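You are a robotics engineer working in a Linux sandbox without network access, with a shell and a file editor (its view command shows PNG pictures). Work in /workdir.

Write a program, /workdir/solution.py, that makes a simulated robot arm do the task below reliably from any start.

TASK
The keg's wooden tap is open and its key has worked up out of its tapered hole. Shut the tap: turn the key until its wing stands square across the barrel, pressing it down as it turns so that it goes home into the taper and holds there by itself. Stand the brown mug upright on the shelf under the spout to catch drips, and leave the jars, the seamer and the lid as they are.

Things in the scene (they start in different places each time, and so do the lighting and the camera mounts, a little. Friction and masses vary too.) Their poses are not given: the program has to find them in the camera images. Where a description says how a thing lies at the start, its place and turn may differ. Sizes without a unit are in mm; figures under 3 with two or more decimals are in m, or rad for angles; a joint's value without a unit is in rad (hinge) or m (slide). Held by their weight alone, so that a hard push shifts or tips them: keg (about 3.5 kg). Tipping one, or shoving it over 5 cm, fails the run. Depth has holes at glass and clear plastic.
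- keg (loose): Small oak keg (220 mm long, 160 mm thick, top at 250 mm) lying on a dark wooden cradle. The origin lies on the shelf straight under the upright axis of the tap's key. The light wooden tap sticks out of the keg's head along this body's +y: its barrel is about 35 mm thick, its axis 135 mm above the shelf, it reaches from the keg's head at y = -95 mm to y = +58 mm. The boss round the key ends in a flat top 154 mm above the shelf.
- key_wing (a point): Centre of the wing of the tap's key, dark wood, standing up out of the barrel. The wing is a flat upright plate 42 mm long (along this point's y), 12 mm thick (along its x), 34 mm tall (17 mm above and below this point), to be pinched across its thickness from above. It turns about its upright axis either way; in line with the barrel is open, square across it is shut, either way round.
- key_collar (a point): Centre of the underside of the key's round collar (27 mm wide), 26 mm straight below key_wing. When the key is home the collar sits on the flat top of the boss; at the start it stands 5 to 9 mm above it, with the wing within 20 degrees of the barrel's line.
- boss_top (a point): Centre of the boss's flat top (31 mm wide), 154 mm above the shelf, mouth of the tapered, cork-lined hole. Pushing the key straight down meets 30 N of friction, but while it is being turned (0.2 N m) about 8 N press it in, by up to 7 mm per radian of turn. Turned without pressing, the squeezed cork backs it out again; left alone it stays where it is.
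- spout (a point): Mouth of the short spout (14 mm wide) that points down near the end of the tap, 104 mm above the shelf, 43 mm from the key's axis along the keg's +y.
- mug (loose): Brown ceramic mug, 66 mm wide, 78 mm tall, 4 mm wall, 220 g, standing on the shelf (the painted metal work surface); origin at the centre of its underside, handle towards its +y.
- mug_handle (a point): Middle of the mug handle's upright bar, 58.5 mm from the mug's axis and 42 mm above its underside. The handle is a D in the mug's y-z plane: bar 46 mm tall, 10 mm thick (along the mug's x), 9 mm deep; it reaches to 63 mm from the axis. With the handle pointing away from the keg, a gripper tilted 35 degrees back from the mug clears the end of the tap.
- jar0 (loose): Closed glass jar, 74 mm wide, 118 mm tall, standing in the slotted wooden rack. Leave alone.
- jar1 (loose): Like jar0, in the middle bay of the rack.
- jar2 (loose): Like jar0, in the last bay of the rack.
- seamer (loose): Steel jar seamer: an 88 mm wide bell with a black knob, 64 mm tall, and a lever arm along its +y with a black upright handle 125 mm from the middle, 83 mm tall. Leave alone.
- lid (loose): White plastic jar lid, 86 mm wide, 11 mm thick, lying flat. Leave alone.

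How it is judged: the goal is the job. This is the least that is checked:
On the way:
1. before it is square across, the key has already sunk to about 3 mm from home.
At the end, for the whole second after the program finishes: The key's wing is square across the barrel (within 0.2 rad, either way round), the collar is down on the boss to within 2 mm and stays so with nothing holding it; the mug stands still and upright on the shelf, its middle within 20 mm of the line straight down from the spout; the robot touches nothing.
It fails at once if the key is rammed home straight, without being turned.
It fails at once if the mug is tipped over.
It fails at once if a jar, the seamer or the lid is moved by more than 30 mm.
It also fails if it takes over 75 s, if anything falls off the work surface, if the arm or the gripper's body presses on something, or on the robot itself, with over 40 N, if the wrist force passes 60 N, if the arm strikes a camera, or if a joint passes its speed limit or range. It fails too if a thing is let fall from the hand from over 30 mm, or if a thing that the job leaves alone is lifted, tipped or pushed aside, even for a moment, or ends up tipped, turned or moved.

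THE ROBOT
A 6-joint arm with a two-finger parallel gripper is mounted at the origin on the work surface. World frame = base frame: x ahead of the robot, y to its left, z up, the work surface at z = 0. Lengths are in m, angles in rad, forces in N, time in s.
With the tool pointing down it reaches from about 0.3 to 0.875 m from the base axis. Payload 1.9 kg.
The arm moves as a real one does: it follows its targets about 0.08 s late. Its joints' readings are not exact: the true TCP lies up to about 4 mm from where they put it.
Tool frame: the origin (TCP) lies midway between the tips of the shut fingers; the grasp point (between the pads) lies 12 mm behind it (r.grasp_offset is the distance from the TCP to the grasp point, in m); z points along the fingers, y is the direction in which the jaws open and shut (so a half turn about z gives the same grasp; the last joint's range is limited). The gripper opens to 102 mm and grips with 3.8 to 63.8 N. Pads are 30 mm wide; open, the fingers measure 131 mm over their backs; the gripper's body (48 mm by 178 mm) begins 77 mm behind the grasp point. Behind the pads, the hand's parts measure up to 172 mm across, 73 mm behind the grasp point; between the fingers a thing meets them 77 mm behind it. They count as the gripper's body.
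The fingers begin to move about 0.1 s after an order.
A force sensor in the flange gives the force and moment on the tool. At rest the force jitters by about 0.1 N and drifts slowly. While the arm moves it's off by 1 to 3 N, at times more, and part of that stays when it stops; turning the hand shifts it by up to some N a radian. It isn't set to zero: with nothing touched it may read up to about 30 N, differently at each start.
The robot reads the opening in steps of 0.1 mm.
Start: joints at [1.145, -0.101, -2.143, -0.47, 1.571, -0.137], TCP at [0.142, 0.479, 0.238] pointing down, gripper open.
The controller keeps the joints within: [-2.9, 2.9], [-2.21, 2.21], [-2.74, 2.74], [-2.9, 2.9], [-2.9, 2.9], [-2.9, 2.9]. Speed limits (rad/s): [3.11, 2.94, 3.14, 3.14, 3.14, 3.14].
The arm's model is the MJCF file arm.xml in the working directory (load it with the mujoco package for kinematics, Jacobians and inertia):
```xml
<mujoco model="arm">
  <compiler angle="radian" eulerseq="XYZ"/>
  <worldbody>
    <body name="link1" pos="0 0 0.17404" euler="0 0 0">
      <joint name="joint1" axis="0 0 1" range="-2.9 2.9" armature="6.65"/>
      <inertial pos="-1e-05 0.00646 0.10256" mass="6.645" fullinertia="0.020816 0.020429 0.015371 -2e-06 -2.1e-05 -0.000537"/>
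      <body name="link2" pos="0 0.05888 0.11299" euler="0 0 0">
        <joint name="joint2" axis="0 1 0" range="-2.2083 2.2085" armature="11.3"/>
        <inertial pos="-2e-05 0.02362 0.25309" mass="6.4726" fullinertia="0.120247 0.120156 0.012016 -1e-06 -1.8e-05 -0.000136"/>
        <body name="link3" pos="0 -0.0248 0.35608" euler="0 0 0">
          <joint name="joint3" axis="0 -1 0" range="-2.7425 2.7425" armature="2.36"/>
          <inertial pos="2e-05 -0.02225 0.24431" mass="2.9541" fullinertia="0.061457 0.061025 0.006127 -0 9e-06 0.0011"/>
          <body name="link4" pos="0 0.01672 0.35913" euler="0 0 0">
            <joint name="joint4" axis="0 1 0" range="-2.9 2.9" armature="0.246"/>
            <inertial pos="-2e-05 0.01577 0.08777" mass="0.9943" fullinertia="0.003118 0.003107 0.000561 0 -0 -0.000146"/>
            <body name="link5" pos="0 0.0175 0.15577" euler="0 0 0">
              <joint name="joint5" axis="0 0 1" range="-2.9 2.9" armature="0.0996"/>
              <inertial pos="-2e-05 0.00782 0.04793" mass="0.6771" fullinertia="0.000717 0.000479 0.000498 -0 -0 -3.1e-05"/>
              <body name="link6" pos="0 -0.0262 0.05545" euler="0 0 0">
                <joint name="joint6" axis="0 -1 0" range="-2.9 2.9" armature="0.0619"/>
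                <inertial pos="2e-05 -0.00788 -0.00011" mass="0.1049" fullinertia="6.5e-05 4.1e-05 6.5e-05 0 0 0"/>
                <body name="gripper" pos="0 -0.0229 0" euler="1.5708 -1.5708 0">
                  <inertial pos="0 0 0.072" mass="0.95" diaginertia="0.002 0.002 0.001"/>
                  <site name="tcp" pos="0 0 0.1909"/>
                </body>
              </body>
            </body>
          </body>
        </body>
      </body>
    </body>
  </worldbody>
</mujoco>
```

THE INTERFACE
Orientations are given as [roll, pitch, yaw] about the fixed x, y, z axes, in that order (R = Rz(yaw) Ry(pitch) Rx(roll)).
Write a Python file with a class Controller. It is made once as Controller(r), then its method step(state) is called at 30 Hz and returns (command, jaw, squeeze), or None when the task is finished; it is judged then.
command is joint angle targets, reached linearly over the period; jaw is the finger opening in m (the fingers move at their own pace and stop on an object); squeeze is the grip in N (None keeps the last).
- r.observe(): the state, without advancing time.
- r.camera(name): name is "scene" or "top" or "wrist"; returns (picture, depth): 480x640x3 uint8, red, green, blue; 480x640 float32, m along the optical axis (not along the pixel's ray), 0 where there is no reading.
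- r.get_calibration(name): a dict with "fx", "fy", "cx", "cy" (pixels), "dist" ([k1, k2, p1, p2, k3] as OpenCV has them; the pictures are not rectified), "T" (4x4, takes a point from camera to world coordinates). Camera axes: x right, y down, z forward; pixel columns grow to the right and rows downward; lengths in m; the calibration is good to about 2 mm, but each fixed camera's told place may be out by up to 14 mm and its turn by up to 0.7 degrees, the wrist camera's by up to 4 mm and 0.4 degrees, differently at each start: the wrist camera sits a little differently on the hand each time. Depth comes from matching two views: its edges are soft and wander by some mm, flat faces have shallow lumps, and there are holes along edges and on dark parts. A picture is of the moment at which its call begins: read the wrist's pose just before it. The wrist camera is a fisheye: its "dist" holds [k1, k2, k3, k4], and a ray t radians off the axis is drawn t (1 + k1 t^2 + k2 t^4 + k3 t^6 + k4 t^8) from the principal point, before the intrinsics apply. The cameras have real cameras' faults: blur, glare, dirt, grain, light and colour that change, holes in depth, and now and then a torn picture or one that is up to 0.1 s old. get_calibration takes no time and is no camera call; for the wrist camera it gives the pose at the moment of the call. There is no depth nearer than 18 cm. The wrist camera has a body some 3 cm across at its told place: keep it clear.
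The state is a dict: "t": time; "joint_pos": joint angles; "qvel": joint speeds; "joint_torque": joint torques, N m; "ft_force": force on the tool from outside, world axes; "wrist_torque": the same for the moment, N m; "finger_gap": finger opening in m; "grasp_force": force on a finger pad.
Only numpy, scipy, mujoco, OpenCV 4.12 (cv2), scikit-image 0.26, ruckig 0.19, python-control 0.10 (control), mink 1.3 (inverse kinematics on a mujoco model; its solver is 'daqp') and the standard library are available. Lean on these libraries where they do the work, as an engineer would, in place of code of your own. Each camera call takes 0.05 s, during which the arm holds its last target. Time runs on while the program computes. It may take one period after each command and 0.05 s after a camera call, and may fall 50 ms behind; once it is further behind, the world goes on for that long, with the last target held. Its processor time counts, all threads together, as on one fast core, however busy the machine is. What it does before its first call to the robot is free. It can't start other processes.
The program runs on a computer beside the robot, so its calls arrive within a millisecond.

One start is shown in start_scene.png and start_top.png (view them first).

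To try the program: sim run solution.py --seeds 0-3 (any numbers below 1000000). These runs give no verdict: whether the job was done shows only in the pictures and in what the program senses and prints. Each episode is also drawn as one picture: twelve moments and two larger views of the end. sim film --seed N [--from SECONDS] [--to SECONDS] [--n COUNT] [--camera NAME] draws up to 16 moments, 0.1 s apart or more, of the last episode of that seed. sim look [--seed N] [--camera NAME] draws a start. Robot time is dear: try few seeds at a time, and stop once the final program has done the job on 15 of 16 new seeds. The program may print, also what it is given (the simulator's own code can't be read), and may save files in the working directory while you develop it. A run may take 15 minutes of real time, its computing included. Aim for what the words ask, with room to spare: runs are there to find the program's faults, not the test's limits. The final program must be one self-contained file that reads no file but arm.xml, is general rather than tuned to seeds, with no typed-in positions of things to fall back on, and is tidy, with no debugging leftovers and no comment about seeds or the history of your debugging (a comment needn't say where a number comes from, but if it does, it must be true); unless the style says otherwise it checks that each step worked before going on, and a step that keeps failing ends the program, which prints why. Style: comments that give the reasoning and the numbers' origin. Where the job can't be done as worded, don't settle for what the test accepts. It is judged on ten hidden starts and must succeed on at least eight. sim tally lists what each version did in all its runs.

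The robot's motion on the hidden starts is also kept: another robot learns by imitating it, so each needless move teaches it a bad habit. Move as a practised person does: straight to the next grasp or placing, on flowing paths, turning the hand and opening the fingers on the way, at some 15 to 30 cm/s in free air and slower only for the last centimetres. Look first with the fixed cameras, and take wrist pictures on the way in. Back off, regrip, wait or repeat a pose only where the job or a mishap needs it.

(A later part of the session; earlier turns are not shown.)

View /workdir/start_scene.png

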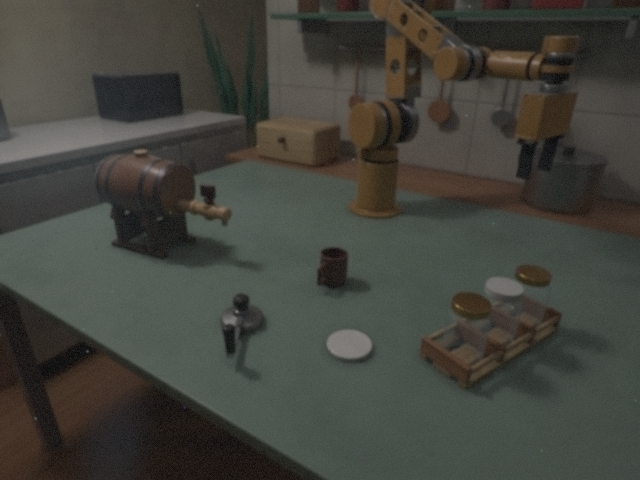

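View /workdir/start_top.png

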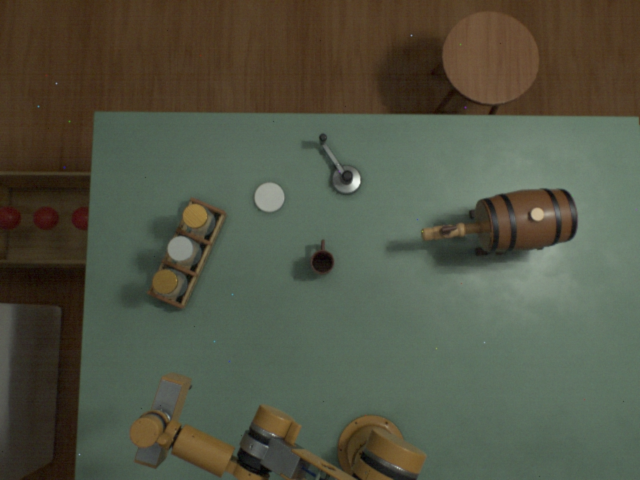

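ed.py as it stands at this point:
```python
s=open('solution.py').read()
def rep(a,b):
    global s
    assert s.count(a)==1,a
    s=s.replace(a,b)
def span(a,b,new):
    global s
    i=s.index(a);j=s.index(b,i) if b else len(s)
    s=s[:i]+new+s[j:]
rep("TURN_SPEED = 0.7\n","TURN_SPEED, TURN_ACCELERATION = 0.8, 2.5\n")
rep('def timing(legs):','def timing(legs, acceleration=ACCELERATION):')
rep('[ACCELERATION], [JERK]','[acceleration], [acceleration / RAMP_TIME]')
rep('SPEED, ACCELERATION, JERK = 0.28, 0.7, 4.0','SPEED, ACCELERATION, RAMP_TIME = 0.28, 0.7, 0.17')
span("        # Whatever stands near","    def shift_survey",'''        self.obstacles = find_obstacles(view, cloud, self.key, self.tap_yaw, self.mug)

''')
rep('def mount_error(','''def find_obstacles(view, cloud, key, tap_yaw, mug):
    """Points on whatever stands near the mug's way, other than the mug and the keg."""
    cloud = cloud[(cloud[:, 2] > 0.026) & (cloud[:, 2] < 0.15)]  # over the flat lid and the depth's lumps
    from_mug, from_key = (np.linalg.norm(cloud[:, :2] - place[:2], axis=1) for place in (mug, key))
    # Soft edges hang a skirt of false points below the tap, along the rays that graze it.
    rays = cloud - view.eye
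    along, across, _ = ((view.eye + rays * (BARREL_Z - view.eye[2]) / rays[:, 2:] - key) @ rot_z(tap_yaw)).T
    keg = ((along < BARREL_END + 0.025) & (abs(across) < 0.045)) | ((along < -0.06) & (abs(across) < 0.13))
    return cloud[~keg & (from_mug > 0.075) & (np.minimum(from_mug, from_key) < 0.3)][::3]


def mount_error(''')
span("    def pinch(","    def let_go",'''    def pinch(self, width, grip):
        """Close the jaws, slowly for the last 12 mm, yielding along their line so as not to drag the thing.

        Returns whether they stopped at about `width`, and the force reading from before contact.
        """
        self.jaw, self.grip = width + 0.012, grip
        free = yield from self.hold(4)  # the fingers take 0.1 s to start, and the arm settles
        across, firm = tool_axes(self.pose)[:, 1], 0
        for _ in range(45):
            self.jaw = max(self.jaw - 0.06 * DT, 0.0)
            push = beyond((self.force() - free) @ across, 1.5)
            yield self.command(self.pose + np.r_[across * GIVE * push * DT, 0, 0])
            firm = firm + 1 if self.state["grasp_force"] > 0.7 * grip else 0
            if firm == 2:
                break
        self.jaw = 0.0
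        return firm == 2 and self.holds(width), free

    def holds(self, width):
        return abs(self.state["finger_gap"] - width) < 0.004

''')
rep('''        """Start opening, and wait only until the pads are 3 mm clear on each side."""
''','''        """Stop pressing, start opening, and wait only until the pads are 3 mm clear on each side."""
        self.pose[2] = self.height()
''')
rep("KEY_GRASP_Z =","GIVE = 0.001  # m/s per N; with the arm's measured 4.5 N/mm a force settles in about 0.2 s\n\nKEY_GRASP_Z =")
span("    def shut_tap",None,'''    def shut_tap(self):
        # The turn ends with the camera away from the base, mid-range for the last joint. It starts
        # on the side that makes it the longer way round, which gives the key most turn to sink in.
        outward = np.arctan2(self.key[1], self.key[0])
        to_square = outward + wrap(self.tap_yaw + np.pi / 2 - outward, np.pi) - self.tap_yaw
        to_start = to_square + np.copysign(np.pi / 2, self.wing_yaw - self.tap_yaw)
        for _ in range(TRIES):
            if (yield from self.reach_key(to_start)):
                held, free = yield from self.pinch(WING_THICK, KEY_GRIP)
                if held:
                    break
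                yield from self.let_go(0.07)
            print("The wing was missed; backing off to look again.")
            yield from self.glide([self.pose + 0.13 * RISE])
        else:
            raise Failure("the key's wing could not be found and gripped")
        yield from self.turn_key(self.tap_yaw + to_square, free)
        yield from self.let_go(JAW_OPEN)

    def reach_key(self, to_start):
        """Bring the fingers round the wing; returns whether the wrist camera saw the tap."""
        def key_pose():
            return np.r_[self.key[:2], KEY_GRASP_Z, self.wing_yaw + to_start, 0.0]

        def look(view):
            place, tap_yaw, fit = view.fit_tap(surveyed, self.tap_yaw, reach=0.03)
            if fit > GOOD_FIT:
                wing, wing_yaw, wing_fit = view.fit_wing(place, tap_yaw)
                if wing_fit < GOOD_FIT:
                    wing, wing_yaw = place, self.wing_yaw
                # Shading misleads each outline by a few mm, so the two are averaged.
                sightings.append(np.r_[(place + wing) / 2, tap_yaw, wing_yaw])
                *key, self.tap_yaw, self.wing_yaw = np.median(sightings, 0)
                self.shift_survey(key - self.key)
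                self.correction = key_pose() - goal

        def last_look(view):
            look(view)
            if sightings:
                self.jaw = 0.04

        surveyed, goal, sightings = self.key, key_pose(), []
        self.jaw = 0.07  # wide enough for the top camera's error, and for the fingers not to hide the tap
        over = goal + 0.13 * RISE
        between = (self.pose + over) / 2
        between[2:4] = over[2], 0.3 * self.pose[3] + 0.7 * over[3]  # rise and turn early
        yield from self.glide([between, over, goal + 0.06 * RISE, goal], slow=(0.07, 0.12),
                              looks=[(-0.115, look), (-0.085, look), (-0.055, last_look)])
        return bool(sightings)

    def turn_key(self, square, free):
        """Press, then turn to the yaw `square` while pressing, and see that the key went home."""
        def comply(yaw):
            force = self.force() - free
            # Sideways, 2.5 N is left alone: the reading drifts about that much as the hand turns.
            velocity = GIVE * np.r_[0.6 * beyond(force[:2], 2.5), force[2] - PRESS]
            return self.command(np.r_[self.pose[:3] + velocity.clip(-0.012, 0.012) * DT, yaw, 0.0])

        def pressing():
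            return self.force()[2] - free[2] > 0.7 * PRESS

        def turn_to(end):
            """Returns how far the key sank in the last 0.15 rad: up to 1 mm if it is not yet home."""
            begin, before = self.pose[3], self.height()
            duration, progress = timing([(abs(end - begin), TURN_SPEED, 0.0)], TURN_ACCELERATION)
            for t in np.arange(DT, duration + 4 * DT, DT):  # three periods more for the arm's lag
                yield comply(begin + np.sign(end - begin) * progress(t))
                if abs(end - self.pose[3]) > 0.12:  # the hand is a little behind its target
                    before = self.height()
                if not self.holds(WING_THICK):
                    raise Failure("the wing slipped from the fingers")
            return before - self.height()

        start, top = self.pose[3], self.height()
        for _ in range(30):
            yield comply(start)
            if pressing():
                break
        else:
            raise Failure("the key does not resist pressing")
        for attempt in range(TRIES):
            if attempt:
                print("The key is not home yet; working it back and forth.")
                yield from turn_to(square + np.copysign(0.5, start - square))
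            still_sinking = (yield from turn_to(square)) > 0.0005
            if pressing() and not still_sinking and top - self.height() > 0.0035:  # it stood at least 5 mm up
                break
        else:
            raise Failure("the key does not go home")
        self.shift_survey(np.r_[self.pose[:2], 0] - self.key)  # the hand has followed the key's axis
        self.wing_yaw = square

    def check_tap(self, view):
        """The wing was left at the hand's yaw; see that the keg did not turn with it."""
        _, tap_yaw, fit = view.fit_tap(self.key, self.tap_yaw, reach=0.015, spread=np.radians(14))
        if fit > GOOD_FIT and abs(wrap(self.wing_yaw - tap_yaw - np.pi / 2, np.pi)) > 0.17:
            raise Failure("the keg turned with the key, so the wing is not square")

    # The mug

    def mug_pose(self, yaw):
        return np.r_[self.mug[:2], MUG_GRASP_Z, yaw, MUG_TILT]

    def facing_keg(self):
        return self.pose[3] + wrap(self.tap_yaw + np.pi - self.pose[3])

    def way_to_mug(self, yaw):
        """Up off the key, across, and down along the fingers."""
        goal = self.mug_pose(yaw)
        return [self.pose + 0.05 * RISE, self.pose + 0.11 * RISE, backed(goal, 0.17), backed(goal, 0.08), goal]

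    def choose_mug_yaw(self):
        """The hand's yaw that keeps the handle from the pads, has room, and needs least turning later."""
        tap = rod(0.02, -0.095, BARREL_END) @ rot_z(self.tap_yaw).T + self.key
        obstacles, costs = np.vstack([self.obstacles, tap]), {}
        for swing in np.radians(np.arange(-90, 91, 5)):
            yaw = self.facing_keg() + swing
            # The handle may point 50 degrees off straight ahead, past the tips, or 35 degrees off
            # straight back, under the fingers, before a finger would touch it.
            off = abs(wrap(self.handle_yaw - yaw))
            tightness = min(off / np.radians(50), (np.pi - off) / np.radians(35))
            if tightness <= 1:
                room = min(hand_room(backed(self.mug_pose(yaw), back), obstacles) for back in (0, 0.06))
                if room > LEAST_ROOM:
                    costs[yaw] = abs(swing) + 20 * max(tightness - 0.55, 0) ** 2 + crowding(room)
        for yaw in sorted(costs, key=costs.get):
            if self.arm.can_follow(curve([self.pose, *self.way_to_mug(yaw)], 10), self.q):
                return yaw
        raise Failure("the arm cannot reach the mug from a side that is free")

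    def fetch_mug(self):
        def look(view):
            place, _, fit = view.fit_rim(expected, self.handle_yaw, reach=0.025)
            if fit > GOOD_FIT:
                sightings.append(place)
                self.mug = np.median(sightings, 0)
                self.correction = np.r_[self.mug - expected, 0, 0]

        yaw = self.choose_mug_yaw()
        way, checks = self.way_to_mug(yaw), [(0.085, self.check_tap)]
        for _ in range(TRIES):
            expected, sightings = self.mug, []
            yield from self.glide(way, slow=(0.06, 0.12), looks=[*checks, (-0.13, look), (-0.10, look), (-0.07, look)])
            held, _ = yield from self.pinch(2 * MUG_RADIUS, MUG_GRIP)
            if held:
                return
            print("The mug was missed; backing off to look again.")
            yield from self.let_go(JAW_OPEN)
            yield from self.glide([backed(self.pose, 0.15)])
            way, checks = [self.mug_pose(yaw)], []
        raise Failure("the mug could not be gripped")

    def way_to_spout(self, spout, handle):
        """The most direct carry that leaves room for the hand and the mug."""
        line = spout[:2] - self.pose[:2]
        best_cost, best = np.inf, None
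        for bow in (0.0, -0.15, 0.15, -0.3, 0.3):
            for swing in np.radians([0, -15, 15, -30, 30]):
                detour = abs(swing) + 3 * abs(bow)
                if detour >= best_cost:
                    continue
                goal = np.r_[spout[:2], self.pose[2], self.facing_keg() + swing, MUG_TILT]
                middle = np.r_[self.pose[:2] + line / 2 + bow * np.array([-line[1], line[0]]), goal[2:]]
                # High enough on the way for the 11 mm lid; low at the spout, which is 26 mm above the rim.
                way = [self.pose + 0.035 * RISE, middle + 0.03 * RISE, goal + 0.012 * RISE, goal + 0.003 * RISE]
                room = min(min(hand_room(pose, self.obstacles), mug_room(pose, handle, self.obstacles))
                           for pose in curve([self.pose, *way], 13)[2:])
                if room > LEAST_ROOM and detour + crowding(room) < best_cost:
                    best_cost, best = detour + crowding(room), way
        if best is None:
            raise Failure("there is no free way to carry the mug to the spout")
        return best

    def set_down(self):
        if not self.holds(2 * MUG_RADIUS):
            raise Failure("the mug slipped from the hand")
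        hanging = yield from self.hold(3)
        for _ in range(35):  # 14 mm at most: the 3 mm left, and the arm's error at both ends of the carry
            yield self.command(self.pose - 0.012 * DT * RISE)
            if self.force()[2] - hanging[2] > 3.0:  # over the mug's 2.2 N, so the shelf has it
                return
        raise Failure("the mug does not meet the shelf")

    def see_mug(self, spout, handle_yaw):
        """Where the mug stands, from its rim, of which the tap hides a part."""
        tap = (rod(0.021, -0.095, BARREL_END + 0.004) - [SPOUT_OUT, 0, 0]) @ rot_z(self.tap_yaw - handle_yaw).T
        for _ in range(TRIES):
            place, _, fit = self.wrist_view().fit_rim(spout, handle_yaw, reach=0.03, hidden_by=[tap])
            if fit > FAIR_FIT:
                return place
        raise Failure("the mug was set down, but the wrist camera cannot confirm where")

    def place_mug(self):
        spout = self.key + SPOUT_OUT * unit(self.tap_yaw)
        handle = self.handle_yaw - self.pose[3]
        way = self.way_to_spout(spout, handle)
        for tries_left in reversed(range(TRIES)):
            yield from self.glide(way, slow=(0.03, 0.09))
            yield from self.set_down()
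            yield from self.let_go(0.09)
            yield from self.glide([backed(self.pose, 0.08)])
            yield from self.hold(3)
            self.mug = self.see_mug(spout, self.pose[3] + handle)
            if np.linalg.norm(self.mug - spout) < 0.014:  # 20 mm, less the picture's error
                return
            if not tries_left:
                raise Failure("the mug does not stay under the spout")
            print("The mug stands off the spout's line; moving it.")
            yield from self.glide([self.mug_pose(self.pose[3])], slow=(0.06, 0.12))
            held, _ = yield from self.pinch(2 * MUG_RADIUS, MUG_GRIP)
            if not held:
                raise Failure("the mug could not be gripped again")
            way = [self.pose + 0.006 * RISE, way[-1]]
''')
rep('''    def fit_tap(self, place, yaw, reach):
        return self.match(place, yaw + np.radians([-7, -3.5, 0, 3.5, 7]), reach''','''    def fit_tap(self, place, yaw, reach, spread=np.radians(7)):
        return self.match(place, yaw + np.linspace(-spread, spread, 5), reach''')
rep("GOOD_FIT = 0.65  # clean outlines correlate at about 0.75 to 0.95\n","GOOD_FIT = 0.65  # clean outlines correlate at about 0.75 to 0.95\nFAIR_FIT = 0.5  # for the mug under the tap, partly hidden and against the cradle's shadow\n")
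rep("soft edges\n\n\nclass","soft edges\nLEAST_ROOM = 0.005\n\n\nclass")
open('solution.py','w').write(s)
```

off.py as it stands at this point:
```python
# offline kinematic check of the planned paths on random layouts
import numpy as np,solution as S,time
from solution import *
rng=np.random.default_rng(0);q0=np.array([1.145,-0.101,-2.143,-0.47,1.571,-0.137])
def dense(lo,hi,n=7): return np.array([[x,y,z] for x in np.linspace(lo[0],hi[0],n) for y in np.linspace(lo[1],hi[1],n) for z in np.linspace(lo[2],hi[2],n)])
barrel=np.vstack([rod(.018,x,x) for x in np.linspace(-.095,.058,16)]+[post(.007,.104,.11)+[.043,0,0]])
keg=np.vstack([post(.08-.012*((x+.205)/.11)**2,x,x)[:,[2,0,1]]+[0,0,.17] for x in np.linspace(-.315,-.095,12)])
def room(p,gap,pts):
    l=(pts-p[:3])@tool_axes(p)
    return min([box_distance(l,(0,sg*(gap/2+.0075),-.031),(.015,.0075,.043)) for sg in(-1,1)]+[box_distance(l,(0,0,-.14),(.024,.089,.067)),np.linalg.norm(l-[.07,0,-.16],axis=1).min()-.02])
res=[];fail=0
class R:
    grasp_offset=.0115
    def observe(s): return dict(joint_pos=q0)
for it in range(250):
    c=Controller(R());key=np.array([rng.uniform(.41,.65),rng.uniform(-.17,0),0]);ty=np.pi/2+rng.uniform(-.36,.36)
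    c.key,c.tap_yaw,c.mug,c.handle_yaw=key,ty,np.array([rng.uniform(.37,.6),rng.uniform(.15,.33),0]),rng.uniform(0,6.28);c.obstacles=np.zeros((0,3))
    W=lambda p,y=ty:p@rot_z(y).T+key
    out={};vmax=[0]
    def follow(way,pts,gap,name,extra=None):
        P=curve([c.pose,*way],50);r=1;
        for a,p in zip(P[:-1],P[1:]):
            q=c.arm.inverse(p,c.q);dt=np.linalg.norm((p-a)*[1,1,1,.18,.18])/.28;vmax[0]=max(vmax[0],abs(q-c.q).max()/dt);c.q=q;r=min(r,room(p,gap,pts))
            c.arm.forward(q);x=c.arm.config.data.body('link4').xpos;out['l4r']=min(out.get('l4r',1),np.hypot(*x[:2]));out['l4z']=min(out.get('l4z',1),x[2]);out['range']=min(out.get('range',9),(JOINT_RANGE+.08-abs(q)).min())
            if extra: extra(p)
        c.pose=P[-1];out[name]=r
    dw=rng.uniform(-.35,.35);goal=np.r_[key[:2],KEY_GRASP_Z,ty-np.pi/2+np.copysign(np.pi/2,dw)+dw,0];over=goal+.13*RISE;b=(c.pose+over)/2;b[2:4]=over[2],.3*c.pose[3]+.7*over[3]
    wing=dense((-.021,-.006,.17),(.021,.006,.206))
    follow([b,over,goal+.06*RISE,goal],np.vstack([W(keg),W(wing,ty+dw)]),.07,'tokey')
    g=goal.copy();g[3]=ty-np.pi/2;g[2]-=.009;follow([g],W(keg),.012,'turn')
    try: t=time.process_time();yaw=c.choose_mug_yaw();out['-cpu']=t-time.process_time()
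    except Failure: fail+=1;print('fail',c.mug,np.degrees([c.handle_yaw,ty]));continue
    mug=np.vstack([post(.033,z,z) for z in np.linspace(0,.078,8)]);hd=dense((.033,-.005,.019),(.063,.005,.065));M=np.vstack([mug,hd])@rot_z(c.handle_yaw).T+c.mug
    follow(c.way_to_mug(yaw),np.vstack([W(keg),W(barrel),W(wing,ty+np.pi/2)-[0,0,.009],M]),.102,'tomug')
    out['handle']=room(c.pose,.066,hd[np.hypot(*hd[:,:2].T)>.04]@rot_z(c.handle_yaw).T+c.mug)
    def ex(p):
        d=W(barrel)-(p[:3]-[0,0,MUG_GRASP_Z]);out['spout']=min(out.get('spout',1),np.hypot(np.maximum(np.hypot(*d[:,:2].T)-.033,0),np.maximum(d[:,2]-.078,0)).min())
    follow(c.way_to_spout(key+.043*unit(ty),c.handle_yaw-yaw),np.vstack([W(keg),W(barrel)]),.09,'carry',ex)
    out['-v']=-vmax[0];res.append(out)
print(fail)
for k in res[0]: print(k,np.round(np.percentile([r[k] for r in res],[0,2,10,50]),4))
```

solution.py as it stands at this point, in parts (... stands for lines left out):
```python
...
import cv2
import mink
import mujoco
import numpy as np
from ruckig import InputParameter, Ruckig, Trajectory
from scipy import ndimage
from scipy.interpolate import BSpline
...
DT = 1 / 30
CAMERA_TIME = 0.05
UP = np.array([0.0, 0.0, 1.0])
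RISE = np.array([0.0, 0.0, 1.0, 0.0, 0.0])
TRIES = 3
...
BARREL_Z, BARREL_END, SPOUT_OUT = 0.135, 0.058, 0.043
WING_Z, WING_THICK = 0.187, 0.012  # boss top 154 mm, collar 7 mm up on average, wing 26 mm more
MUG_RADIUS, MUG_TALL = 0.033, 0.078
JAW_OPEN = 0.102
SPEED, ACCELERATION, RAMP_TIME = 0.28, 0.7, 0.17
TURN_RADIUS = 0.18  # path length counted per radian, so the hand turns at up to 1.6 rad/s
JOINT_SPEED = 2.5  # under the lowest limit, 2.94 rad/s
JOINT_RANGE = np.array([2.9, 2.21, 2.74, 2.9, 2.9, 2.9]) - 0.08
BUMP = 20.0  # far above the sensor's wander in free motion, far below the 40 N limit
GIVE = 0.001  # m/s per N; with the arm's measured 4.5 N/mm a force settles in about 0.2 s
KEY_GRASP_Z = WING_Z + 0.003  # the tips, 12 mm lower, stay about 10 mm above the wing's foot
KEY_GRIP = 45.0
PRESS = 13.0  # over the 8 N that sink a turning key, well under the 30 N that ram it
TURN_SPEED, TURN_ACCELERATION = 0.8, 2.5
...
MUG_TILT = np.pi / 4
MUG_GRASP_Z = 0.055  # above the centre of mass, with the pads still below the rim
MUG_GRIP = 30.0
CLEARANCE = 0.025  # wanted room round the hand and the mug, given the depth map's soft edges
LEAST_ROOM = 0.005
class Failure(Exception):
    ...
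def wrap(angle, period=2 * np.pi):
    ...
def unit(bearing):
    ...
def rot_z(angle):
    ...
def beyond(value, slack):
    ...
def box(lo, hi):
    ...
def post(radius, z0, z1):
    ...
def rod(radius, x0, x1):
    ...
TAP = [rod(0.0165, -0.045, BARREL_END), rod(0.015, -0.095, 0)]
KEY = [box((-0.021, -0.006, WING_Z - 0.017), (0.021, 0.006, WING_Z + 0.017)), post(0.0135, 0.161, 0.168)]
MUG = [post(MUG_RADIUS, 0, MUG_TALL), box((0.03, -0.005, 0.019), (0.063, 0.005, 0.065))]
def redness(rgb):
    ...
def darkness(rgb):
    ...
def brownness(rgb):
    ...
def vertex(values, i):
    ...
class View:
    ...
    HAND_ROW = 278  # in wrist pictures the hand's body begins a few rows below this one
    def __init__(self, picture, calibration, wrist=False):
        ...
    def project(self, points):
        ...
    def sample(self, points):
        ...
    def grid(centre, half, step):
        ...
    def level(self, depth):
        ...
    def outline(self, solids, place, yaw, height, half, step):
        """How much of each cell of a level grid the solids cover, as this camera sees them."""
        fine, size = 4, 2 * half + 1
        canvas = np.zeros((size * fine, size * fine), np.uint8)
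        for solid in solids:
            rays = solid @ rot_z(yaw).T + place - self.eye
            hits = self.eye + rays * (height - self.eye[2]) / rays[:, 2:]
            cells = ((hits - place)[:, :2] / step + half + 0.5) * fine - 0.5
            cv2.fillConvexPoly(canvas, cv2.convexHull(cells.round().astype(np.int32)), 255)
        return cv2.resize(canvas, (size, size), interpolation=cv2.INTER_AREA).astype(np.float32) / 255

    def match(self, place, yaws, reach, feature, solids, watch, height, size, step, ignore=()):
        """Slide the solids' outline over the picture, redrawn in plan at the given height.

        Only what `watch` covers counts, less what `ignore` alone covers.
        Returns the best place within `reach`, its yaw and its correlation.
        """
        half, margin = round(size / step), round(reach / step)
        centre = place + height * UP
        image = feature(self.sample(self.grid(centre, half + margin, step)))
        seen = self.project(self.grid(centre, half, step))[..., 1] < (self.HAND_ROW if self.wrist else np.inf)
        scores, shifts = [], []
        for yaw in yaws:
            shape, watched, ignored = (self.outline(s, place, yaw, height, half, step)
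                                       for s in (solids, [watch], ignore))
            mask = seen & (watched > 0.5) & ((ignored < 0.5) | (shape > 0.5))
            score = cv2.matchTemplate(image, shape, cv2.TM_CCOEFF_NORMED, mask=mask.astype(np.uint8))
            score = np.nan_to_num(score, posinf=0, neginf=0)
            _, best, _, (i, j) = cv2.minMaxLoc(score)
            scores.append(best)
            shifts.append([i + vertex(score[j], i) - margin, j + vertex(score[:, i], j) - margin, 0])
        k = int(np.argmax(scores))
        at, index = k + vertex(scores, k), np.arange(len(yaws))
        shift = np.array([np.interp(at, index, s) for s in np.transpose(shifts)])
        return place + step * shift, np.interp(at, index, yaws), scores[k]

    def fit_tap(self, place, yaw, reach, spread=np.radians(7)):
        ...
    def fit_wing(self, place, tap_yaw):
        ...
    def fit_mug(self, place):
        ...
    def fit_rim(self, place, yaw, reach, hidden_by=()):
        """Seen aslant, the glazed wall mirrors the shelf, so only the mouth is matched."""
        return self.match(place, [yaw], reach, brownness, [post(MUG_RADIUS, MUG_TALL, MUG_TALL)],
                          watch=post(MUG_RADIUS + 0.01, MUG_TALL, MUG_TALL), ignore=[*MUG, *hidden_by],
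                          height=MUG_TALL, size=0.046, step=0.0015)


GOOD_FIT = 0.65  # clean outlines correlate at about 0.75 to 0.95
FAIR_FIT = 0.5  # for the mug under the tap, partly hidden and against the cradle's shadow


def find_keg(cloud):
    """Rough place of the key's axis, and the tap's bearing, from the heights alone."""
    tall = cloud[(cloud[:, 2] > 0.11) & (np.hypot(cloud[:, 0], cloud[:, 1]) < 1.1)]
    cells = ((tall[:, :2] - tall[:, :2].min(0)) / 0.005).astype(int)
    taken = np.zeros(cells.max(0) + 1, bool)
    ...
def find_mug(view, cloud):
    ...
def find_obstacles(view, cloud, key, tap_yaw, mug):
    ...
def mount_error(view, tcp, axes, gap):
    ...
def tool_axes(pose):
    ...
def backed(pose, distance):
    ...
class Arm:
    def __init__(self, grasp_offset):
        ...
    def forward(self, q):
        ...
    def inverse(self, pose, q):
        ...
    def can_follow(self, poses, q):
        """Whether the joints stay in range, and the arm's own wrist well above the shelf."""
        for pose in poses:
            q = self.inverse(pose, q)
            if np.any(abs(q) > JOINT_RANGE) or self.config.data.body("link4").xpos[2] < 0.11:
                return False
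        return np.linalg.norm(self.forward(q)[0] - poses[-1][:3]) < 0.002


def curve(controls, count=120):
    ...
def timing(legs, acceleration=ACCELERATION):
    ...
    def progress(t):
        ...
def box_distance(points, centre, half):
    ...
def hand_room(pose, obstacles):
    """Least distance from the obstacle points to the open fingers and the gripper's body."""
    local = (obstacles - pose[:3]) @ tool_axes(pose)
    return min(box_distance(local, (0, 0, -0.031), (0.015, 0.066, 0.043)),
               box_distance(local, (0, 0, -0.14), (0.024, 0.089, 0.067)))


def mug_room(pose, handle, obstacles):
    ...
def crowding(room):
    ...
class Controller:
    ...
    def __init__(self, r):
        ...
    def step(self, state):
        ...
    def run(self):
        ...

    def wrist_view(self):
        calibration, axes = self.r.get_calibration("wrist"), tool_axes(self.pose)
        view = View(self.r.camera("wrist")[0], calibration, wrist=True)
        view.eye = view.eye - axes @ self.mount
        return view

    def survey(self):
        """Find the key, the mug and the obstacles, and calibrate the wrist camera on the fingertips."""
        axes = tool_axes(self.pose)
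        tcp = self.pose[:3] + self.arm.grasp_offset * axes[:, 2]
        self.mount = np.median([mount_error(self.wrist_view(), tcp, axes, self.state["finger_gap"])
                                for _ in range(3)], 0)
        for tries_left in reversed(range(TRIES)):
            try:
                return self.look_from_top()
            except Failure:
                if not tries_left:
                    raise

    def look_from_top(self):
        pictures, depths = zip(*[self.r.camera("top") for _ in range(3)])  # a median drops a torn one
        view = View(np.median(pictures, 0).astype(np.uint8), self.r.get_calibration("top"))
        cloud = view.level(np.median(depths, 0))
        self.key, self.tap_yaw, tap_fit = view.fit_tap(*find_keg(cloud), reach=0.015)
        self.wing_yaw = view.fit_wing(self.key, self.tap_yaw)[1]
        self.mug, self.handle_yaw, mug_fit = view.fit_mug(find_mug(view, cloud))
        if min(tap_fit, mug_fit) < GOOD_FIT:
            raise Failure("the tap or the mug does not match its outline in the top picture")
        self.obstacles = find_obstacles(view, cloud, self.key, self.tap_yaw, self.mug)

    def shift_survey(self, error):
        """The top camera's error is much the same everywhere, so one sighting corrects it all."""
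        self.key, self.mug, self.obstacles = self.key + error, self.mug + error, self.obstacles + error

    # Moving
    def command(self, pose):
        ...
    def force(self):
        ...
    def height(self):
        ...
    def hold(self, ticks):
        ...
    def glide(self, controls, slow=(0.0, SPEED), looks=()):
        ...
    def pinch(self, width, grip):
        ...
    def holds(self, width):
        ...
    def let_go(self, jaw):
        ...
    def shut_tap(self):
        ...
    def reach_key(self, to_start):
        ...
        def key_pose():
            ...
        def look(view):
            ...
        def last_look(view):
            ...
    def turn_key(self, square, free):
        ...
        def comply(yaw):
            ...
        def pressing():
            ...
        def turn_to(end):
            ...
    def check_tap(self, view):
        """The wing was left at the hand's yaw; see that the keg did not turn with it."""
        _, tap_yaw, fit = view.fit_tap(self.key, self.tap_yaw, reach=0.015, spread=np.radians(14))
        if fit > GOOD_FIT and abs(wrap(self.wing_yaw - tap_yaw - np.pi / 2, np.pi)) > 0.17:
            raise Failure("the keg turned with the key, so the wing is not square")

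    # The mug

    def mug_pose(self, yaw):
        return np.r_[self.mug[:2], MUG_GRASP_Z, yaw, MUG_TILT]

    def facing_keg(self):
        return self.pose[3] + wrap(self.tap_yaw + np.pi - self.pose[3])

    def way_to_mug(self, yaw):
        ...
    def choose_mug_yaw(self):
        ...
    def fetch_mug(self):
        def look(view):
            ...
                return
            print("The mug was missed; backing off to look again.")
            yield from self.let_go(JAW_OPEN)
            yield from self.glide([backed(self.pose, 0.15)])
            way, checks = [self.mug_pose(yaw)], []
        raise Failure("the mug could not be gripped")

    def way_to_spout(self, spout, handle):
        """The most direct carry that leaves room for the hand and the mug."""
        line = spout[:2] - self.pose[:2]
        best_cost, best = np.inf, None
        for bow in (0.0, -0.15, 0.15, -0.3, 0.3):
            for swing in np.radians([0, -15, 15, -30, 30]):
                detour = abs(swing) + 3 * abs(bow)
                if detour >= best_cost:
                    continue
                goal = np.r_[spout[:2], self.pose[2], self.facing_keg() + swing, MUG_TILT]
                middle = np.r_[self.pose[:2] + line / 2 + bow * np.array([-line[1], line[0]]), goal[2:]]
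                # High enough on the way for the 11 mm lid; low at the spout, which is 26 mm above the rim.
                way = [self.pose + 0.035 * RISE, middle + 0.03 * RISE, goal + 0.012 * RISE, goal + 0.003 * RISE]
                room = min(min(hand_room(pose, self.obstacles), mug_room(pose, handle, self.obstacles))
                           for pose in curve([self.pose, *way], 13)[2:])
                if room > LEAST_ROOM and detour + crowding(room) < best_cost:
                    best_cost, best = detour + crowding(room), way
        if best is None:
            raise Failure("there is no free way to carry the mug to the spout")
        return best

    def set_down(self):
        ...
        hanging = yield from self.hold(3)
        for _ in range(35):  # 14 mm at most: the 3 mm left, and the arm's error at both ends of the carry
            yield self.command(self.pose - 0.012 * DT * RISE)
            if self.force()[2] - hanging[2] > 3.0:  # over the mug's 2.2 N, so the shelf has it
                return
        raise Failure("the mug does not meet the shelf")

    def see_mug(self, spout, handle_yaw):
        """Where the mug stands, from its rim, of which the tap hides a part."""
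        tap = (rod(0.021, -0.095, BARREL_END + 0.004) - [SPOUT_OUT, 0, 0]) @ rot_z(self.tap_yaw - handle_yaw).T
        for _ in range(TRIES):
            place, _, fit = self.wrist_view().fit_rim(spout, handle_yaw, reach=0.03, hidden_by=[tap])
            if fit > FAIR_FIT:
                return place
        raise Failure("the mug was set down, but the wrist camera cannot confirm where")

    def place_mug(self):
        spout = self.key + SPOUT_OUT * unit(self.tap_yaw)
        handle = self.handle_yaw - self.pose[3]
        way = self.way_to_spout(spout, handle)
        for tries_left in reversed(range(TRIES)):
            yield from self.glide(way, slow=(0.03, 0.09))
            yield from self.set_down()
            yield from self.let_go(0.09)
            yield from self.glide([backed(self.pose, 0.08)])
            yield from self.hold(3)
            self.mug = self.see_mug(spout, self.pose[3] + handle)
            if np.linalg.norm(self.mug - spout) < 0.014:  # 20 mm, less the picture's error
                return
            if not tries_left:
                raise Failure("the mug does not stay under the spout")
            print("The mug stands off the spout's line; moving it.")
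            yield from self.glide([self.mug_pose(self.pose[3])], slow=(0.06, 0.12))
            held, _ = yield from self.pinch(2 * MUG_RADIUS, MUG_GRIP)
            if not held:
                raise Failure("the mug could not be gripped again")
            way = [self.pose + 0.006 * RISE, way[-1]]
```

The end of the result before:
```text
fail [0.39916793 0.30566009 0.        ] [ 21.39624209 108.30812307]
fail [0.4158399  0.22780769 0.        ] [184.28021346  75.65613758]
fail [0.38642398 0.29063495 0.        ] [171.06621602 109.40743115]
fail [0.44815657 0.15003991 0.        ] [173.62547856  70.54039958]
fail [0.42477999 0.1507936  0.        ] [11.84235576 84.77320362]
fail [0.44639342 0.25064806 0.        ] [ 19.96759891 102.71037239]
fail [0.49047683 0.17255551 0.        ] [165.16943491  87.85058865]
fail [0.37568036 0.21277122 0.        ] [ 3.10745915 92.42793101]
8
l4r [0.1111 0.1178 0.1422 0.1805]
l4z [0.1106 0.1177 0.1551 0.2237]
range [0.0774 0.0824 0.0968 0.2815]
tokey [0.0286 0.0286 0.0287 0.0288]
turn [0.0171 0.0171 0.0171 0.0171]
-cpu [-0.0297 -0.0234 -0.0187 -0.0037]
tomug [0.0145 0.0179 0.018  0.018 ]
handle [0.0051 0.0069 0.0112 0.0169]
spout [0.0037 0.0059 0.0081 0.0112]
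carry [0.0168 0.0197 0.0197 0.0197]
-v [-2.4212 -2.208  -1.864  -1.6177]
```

```bash
cd /workdir; cat > ed2.py <<'E'
exec(open('ed.py').read().split('rep("TURN_SPEED')[0])
rep('''size, step, ignore=()):''','''size, step, behind=(), before=()):''')
rep('''Only what `watch` covers counts, less what `ignore` alone covers.
''','''Only what `watch` covers counts, less what shows of other solids `behind` or `before` these.
''')
rep('''            shape, watched, ignored = (self.outline(s, place, yaw, height, half, step)
                                       for s in (solids, [watch], ignore))
            mask = seen & (watched > 0.5) & ((ignored < 0.5) | (shape > 0.5))
''','''            shape, watched, back, front = (self.outline(s, place, yaw, height, half, step)
                                           for s in (solids, [watch], behind, before))
            mask = seen & (watched > 0.5) & (front < 0.5) & ((back < 0.5) | (shape > 0.5))
            if not mask.any():
                return place, yaw, 0.0
''')
rep('''        fine, size = 4, 2 * half + 1
''','''        fine, size = 4, 2 * half + 1
        if not solids:
            return np.zeros((size, size), np.float32)
''')
rep("ignore=[*MUG, *hidden_by],","behind=MUG, before=hidden_by,")
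rep('''the arm's own wrist well above the shelf."""''','''the arm's wrist well clear of the shelf and the base."""''')
rep('''            if np.any(abs(q) > JOINT_RANGE) or self.config.data.body("link4").xpos[2] < 0.11:
''','''            x, y, z = self.config.data.body("link4").xpos
            if np.any(abs(q) > JOINT_RANGE) or z < 0.13 or np.hypot(x, y) < 0.15:
''')
rep("to the open fingers and the gripper's body.","to the open fingers, the gripper's body and the camera.")
rep("(0.024, 0.089, 0.067)))","(0.024, 0.089, 0.067)),\n               box_distance(local, (0.05, 0, -0.16), (0.04, 0.02, 0.02)))")
rep("        self.obstacles = find_obstacles(view, cloud, self.key, self.tap_yaw, self.mug)\n","        self.obstacles = find_obstacles(view, cloud, self.key, self.tap_yaw, self.mug)\n        self.top = view\n")
rep("self.obstacles + error\n","self.obstacles + error\n        self.top.eye = self.top.eye + error\n")
span("    def mug_pose","    def way_to_spout",'''    def mug_pose(self, yaw, tilt):
        return np.r_[self.mug[:2], MUG_GRASP_Z, yaw, tilt]

    def facing_keg(self, tilt):
        """The yaw at which the tilted fingers point along the tap, towards the keg."""
        return self.pose[3] + wrap(self.tap_yaw + np.pi * (tilt > 0) - self.pose[3])

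    def way_to_mug(self):
        """The way off the key to the grasp that keeps the handle from the pads, has room, and turns least.

        The camera rides on top, where it sees best, unless that is out of the last joint's range:
        then the hand is turned half round, which is a negative tilt.
        """
        tap = rod(0.02, -0.095, BARREL_END) @ rot_z(self.tap_yaw).T + self.key
        obstacles, options = np.vstack([self.obstacles, tap]), []
        for tilt, handicap in ((MUG_TILT, 0.0), (-MUG_TILT, 0.8)):
            for swing in np.radians(np.arange(-100, 101, 5)):
                goal = self.mug_pose(self.facing_keg(tilt) + swing, tilt)
                # The handle may point 50 degrees off straight ahead, past the tips, or 35 degrees off
                # straight back, under the fingers, before it comes within 5 mm of a finger.
                off = abs(wrap(self.handle_yaw - goal[3] - np.pi * (tilt < 0)))
                tightness = min(off / np.radians(50), (np.pi - off) / np.radians(35))
                if tightness <= 1:
                    room = min(hand_room(backed(goal, back), obstacles) for back in (0, 0.06))
                    if room > LEAST_ROOM:
                        cost = handicap + abs(swing) + 20 * max(tightness - 0.55, 0) ** 2 + crowding(room)
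                        options.append((cost, goal))
        for _, goal in sorted(options, key=lambda option: option[0]):
            way = [self.pose + 0.05 * RISE, self.pose + 0.11 * RISE, backed(goal, 0.17), backed(goal, 0.08), goal]
            if self.arm.can_follow(curve([self.pose, *way], 10), self.q):
                return way
        raise Failure("the arm cannot reach the mug from a side that is free")

    def fetch_mug(self):
        def look(view):
            place, _, fit = view.fit_rim(expected, self.handle_yaw, reach=0.025)
            if fit > GOOD_FIT:
                error = place - expected
                if tilt < 0:  # from under the hand the view is too flat to judge distance
                    error -= unit(yaw) * (error @ unit(yaw))
                errors.append(error)
                self.mug = expected + np.median(errors, 0)
                self.correction = np.r_[self.mug - expected, 0, 0]

        way, checks = self.way_to_mug(), [(0.085, self.check_tap)]
        yaw, tilt = way[-1][3:]
        for _ in range(TRIES):
            expected, errors = self.mug, []
            yield from self.glide(way, slow=(0.06, 0.12), looks=[*checks, (-0.13, look), (-0.10, look), (-0.07, look)])
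            held, _ = yield from self.pinch(2 * MUG_RADIUS, MUG_GRIP)
            if held:
                return
            print("The mug was missed; backing off to look again.")
            yield from self.let_go(JAW_OPEN)
            yield from self.glide([backed(self.pose, 0.15)])
            way, checks = [self.mug_pose(yaw, tilt)], []
        raise Failure("the mug could not be gripped")

''')
rep('''        line = spout[:2] - self.pose[:2]
''','''        line, tilt = spout[:2] - self.pose[:2], self.pose[4]
        # High enough on the way for the 11 mm lid; low near the spout, which is 26 mm above the rim.
        lift = np.clip(0.11 * np.linalg.norm(line), 0.016, 0.032) * RISE
''')
rep("self.facing_keg() + swing, MUG_TILT]","self.facing_keg(tilt) + swing, tilt]")
rep('''                # High enough on the way for the 11 mm lid; low at the spout, which is 26 mm above the rim.
                way = [self.pose + 0.035 * RISE, middle + 0.03 * RISE, goal + 0.012 * RISE,''','''                way = [self.pose + 1.2 * lift, middle + lift, goal + 0.009 * RISE,''')
span("    def see_mug","    def place_mug",'''    def see_mug(self, spout, handle_yaw):
        """Where the mug stands, from its rim, of which the tap hides a part."""
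        tap = (rod(0.021, -0.095, BARREL_END + 0.004) - [SPOUT_OUT, 0, 0]) @ rot_z(self.tap_yaw - handle_yaw).T
        for look in (self.top_view, self.top_view, self.wrist_view):
            place, _, fit = look().fit_rim(spout, handle_yaw, reach=0.03, hidden_by=[tap])
            if fit > GOOD_FIT:
                return place
        raise Failure("the mug was set down, but the cameras cannot confirm where")

''')
rep('''    def survey(self):''','''    def top_view(self):
        self.top.picture = self.r.camera("top")[0]
        return self.top

    def survey(self):''')
rep("self.mug_pose(self.pose[3])","self.mug_pose(*self.pose[3:])")
rep("FAIR_FIT = 0.5  # for the mug under the tap, partly hidden and against the cradle's shadow\n","")
open('solution.py','w').write(s)
s=open('off.py').read()
rep("yaw=c.choose_mug_yaw();","way=c.way_to_mug();yaw=way[-1][3];out['tilt']=way[-1][4];")
rep("c.way_to_mug(yaw)","way")
rep("print(fail)","print(fail,np.mean([r['tilt']<0 for r in res]))")
open('off.py','w').write(s)
E
python ed2.py; python off.py
```

```text
0 0.16
l4r [0.1111 0.1167 0.1398 0.1801]
l4z [0.1022 0.1349 0.1639 0.2257]
range [-24.3162   0.08     0.113    0.3124]
tokey [0.0286 0.0286 0.0287 0.0288]
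turn [0.0171 0.0171 0.0171 0.0171]
tilt [-0.7854 -0.7854 -0.7854  0.7854]
-cpu [-0.0381 -0.0284 -0.022  -0.0067]
tomug [0.0179 0.0179 0.018  0.018 ]
handle [0.0106 0.0122 0.0142 0.0171]
spout [0.0119 0.0119 0.0121 0.0127]
carry [0.0193 0.0197 0.0197 0.0197]
-v [-1030.2208    -2.6693    -1.9462    -1.6181]
```

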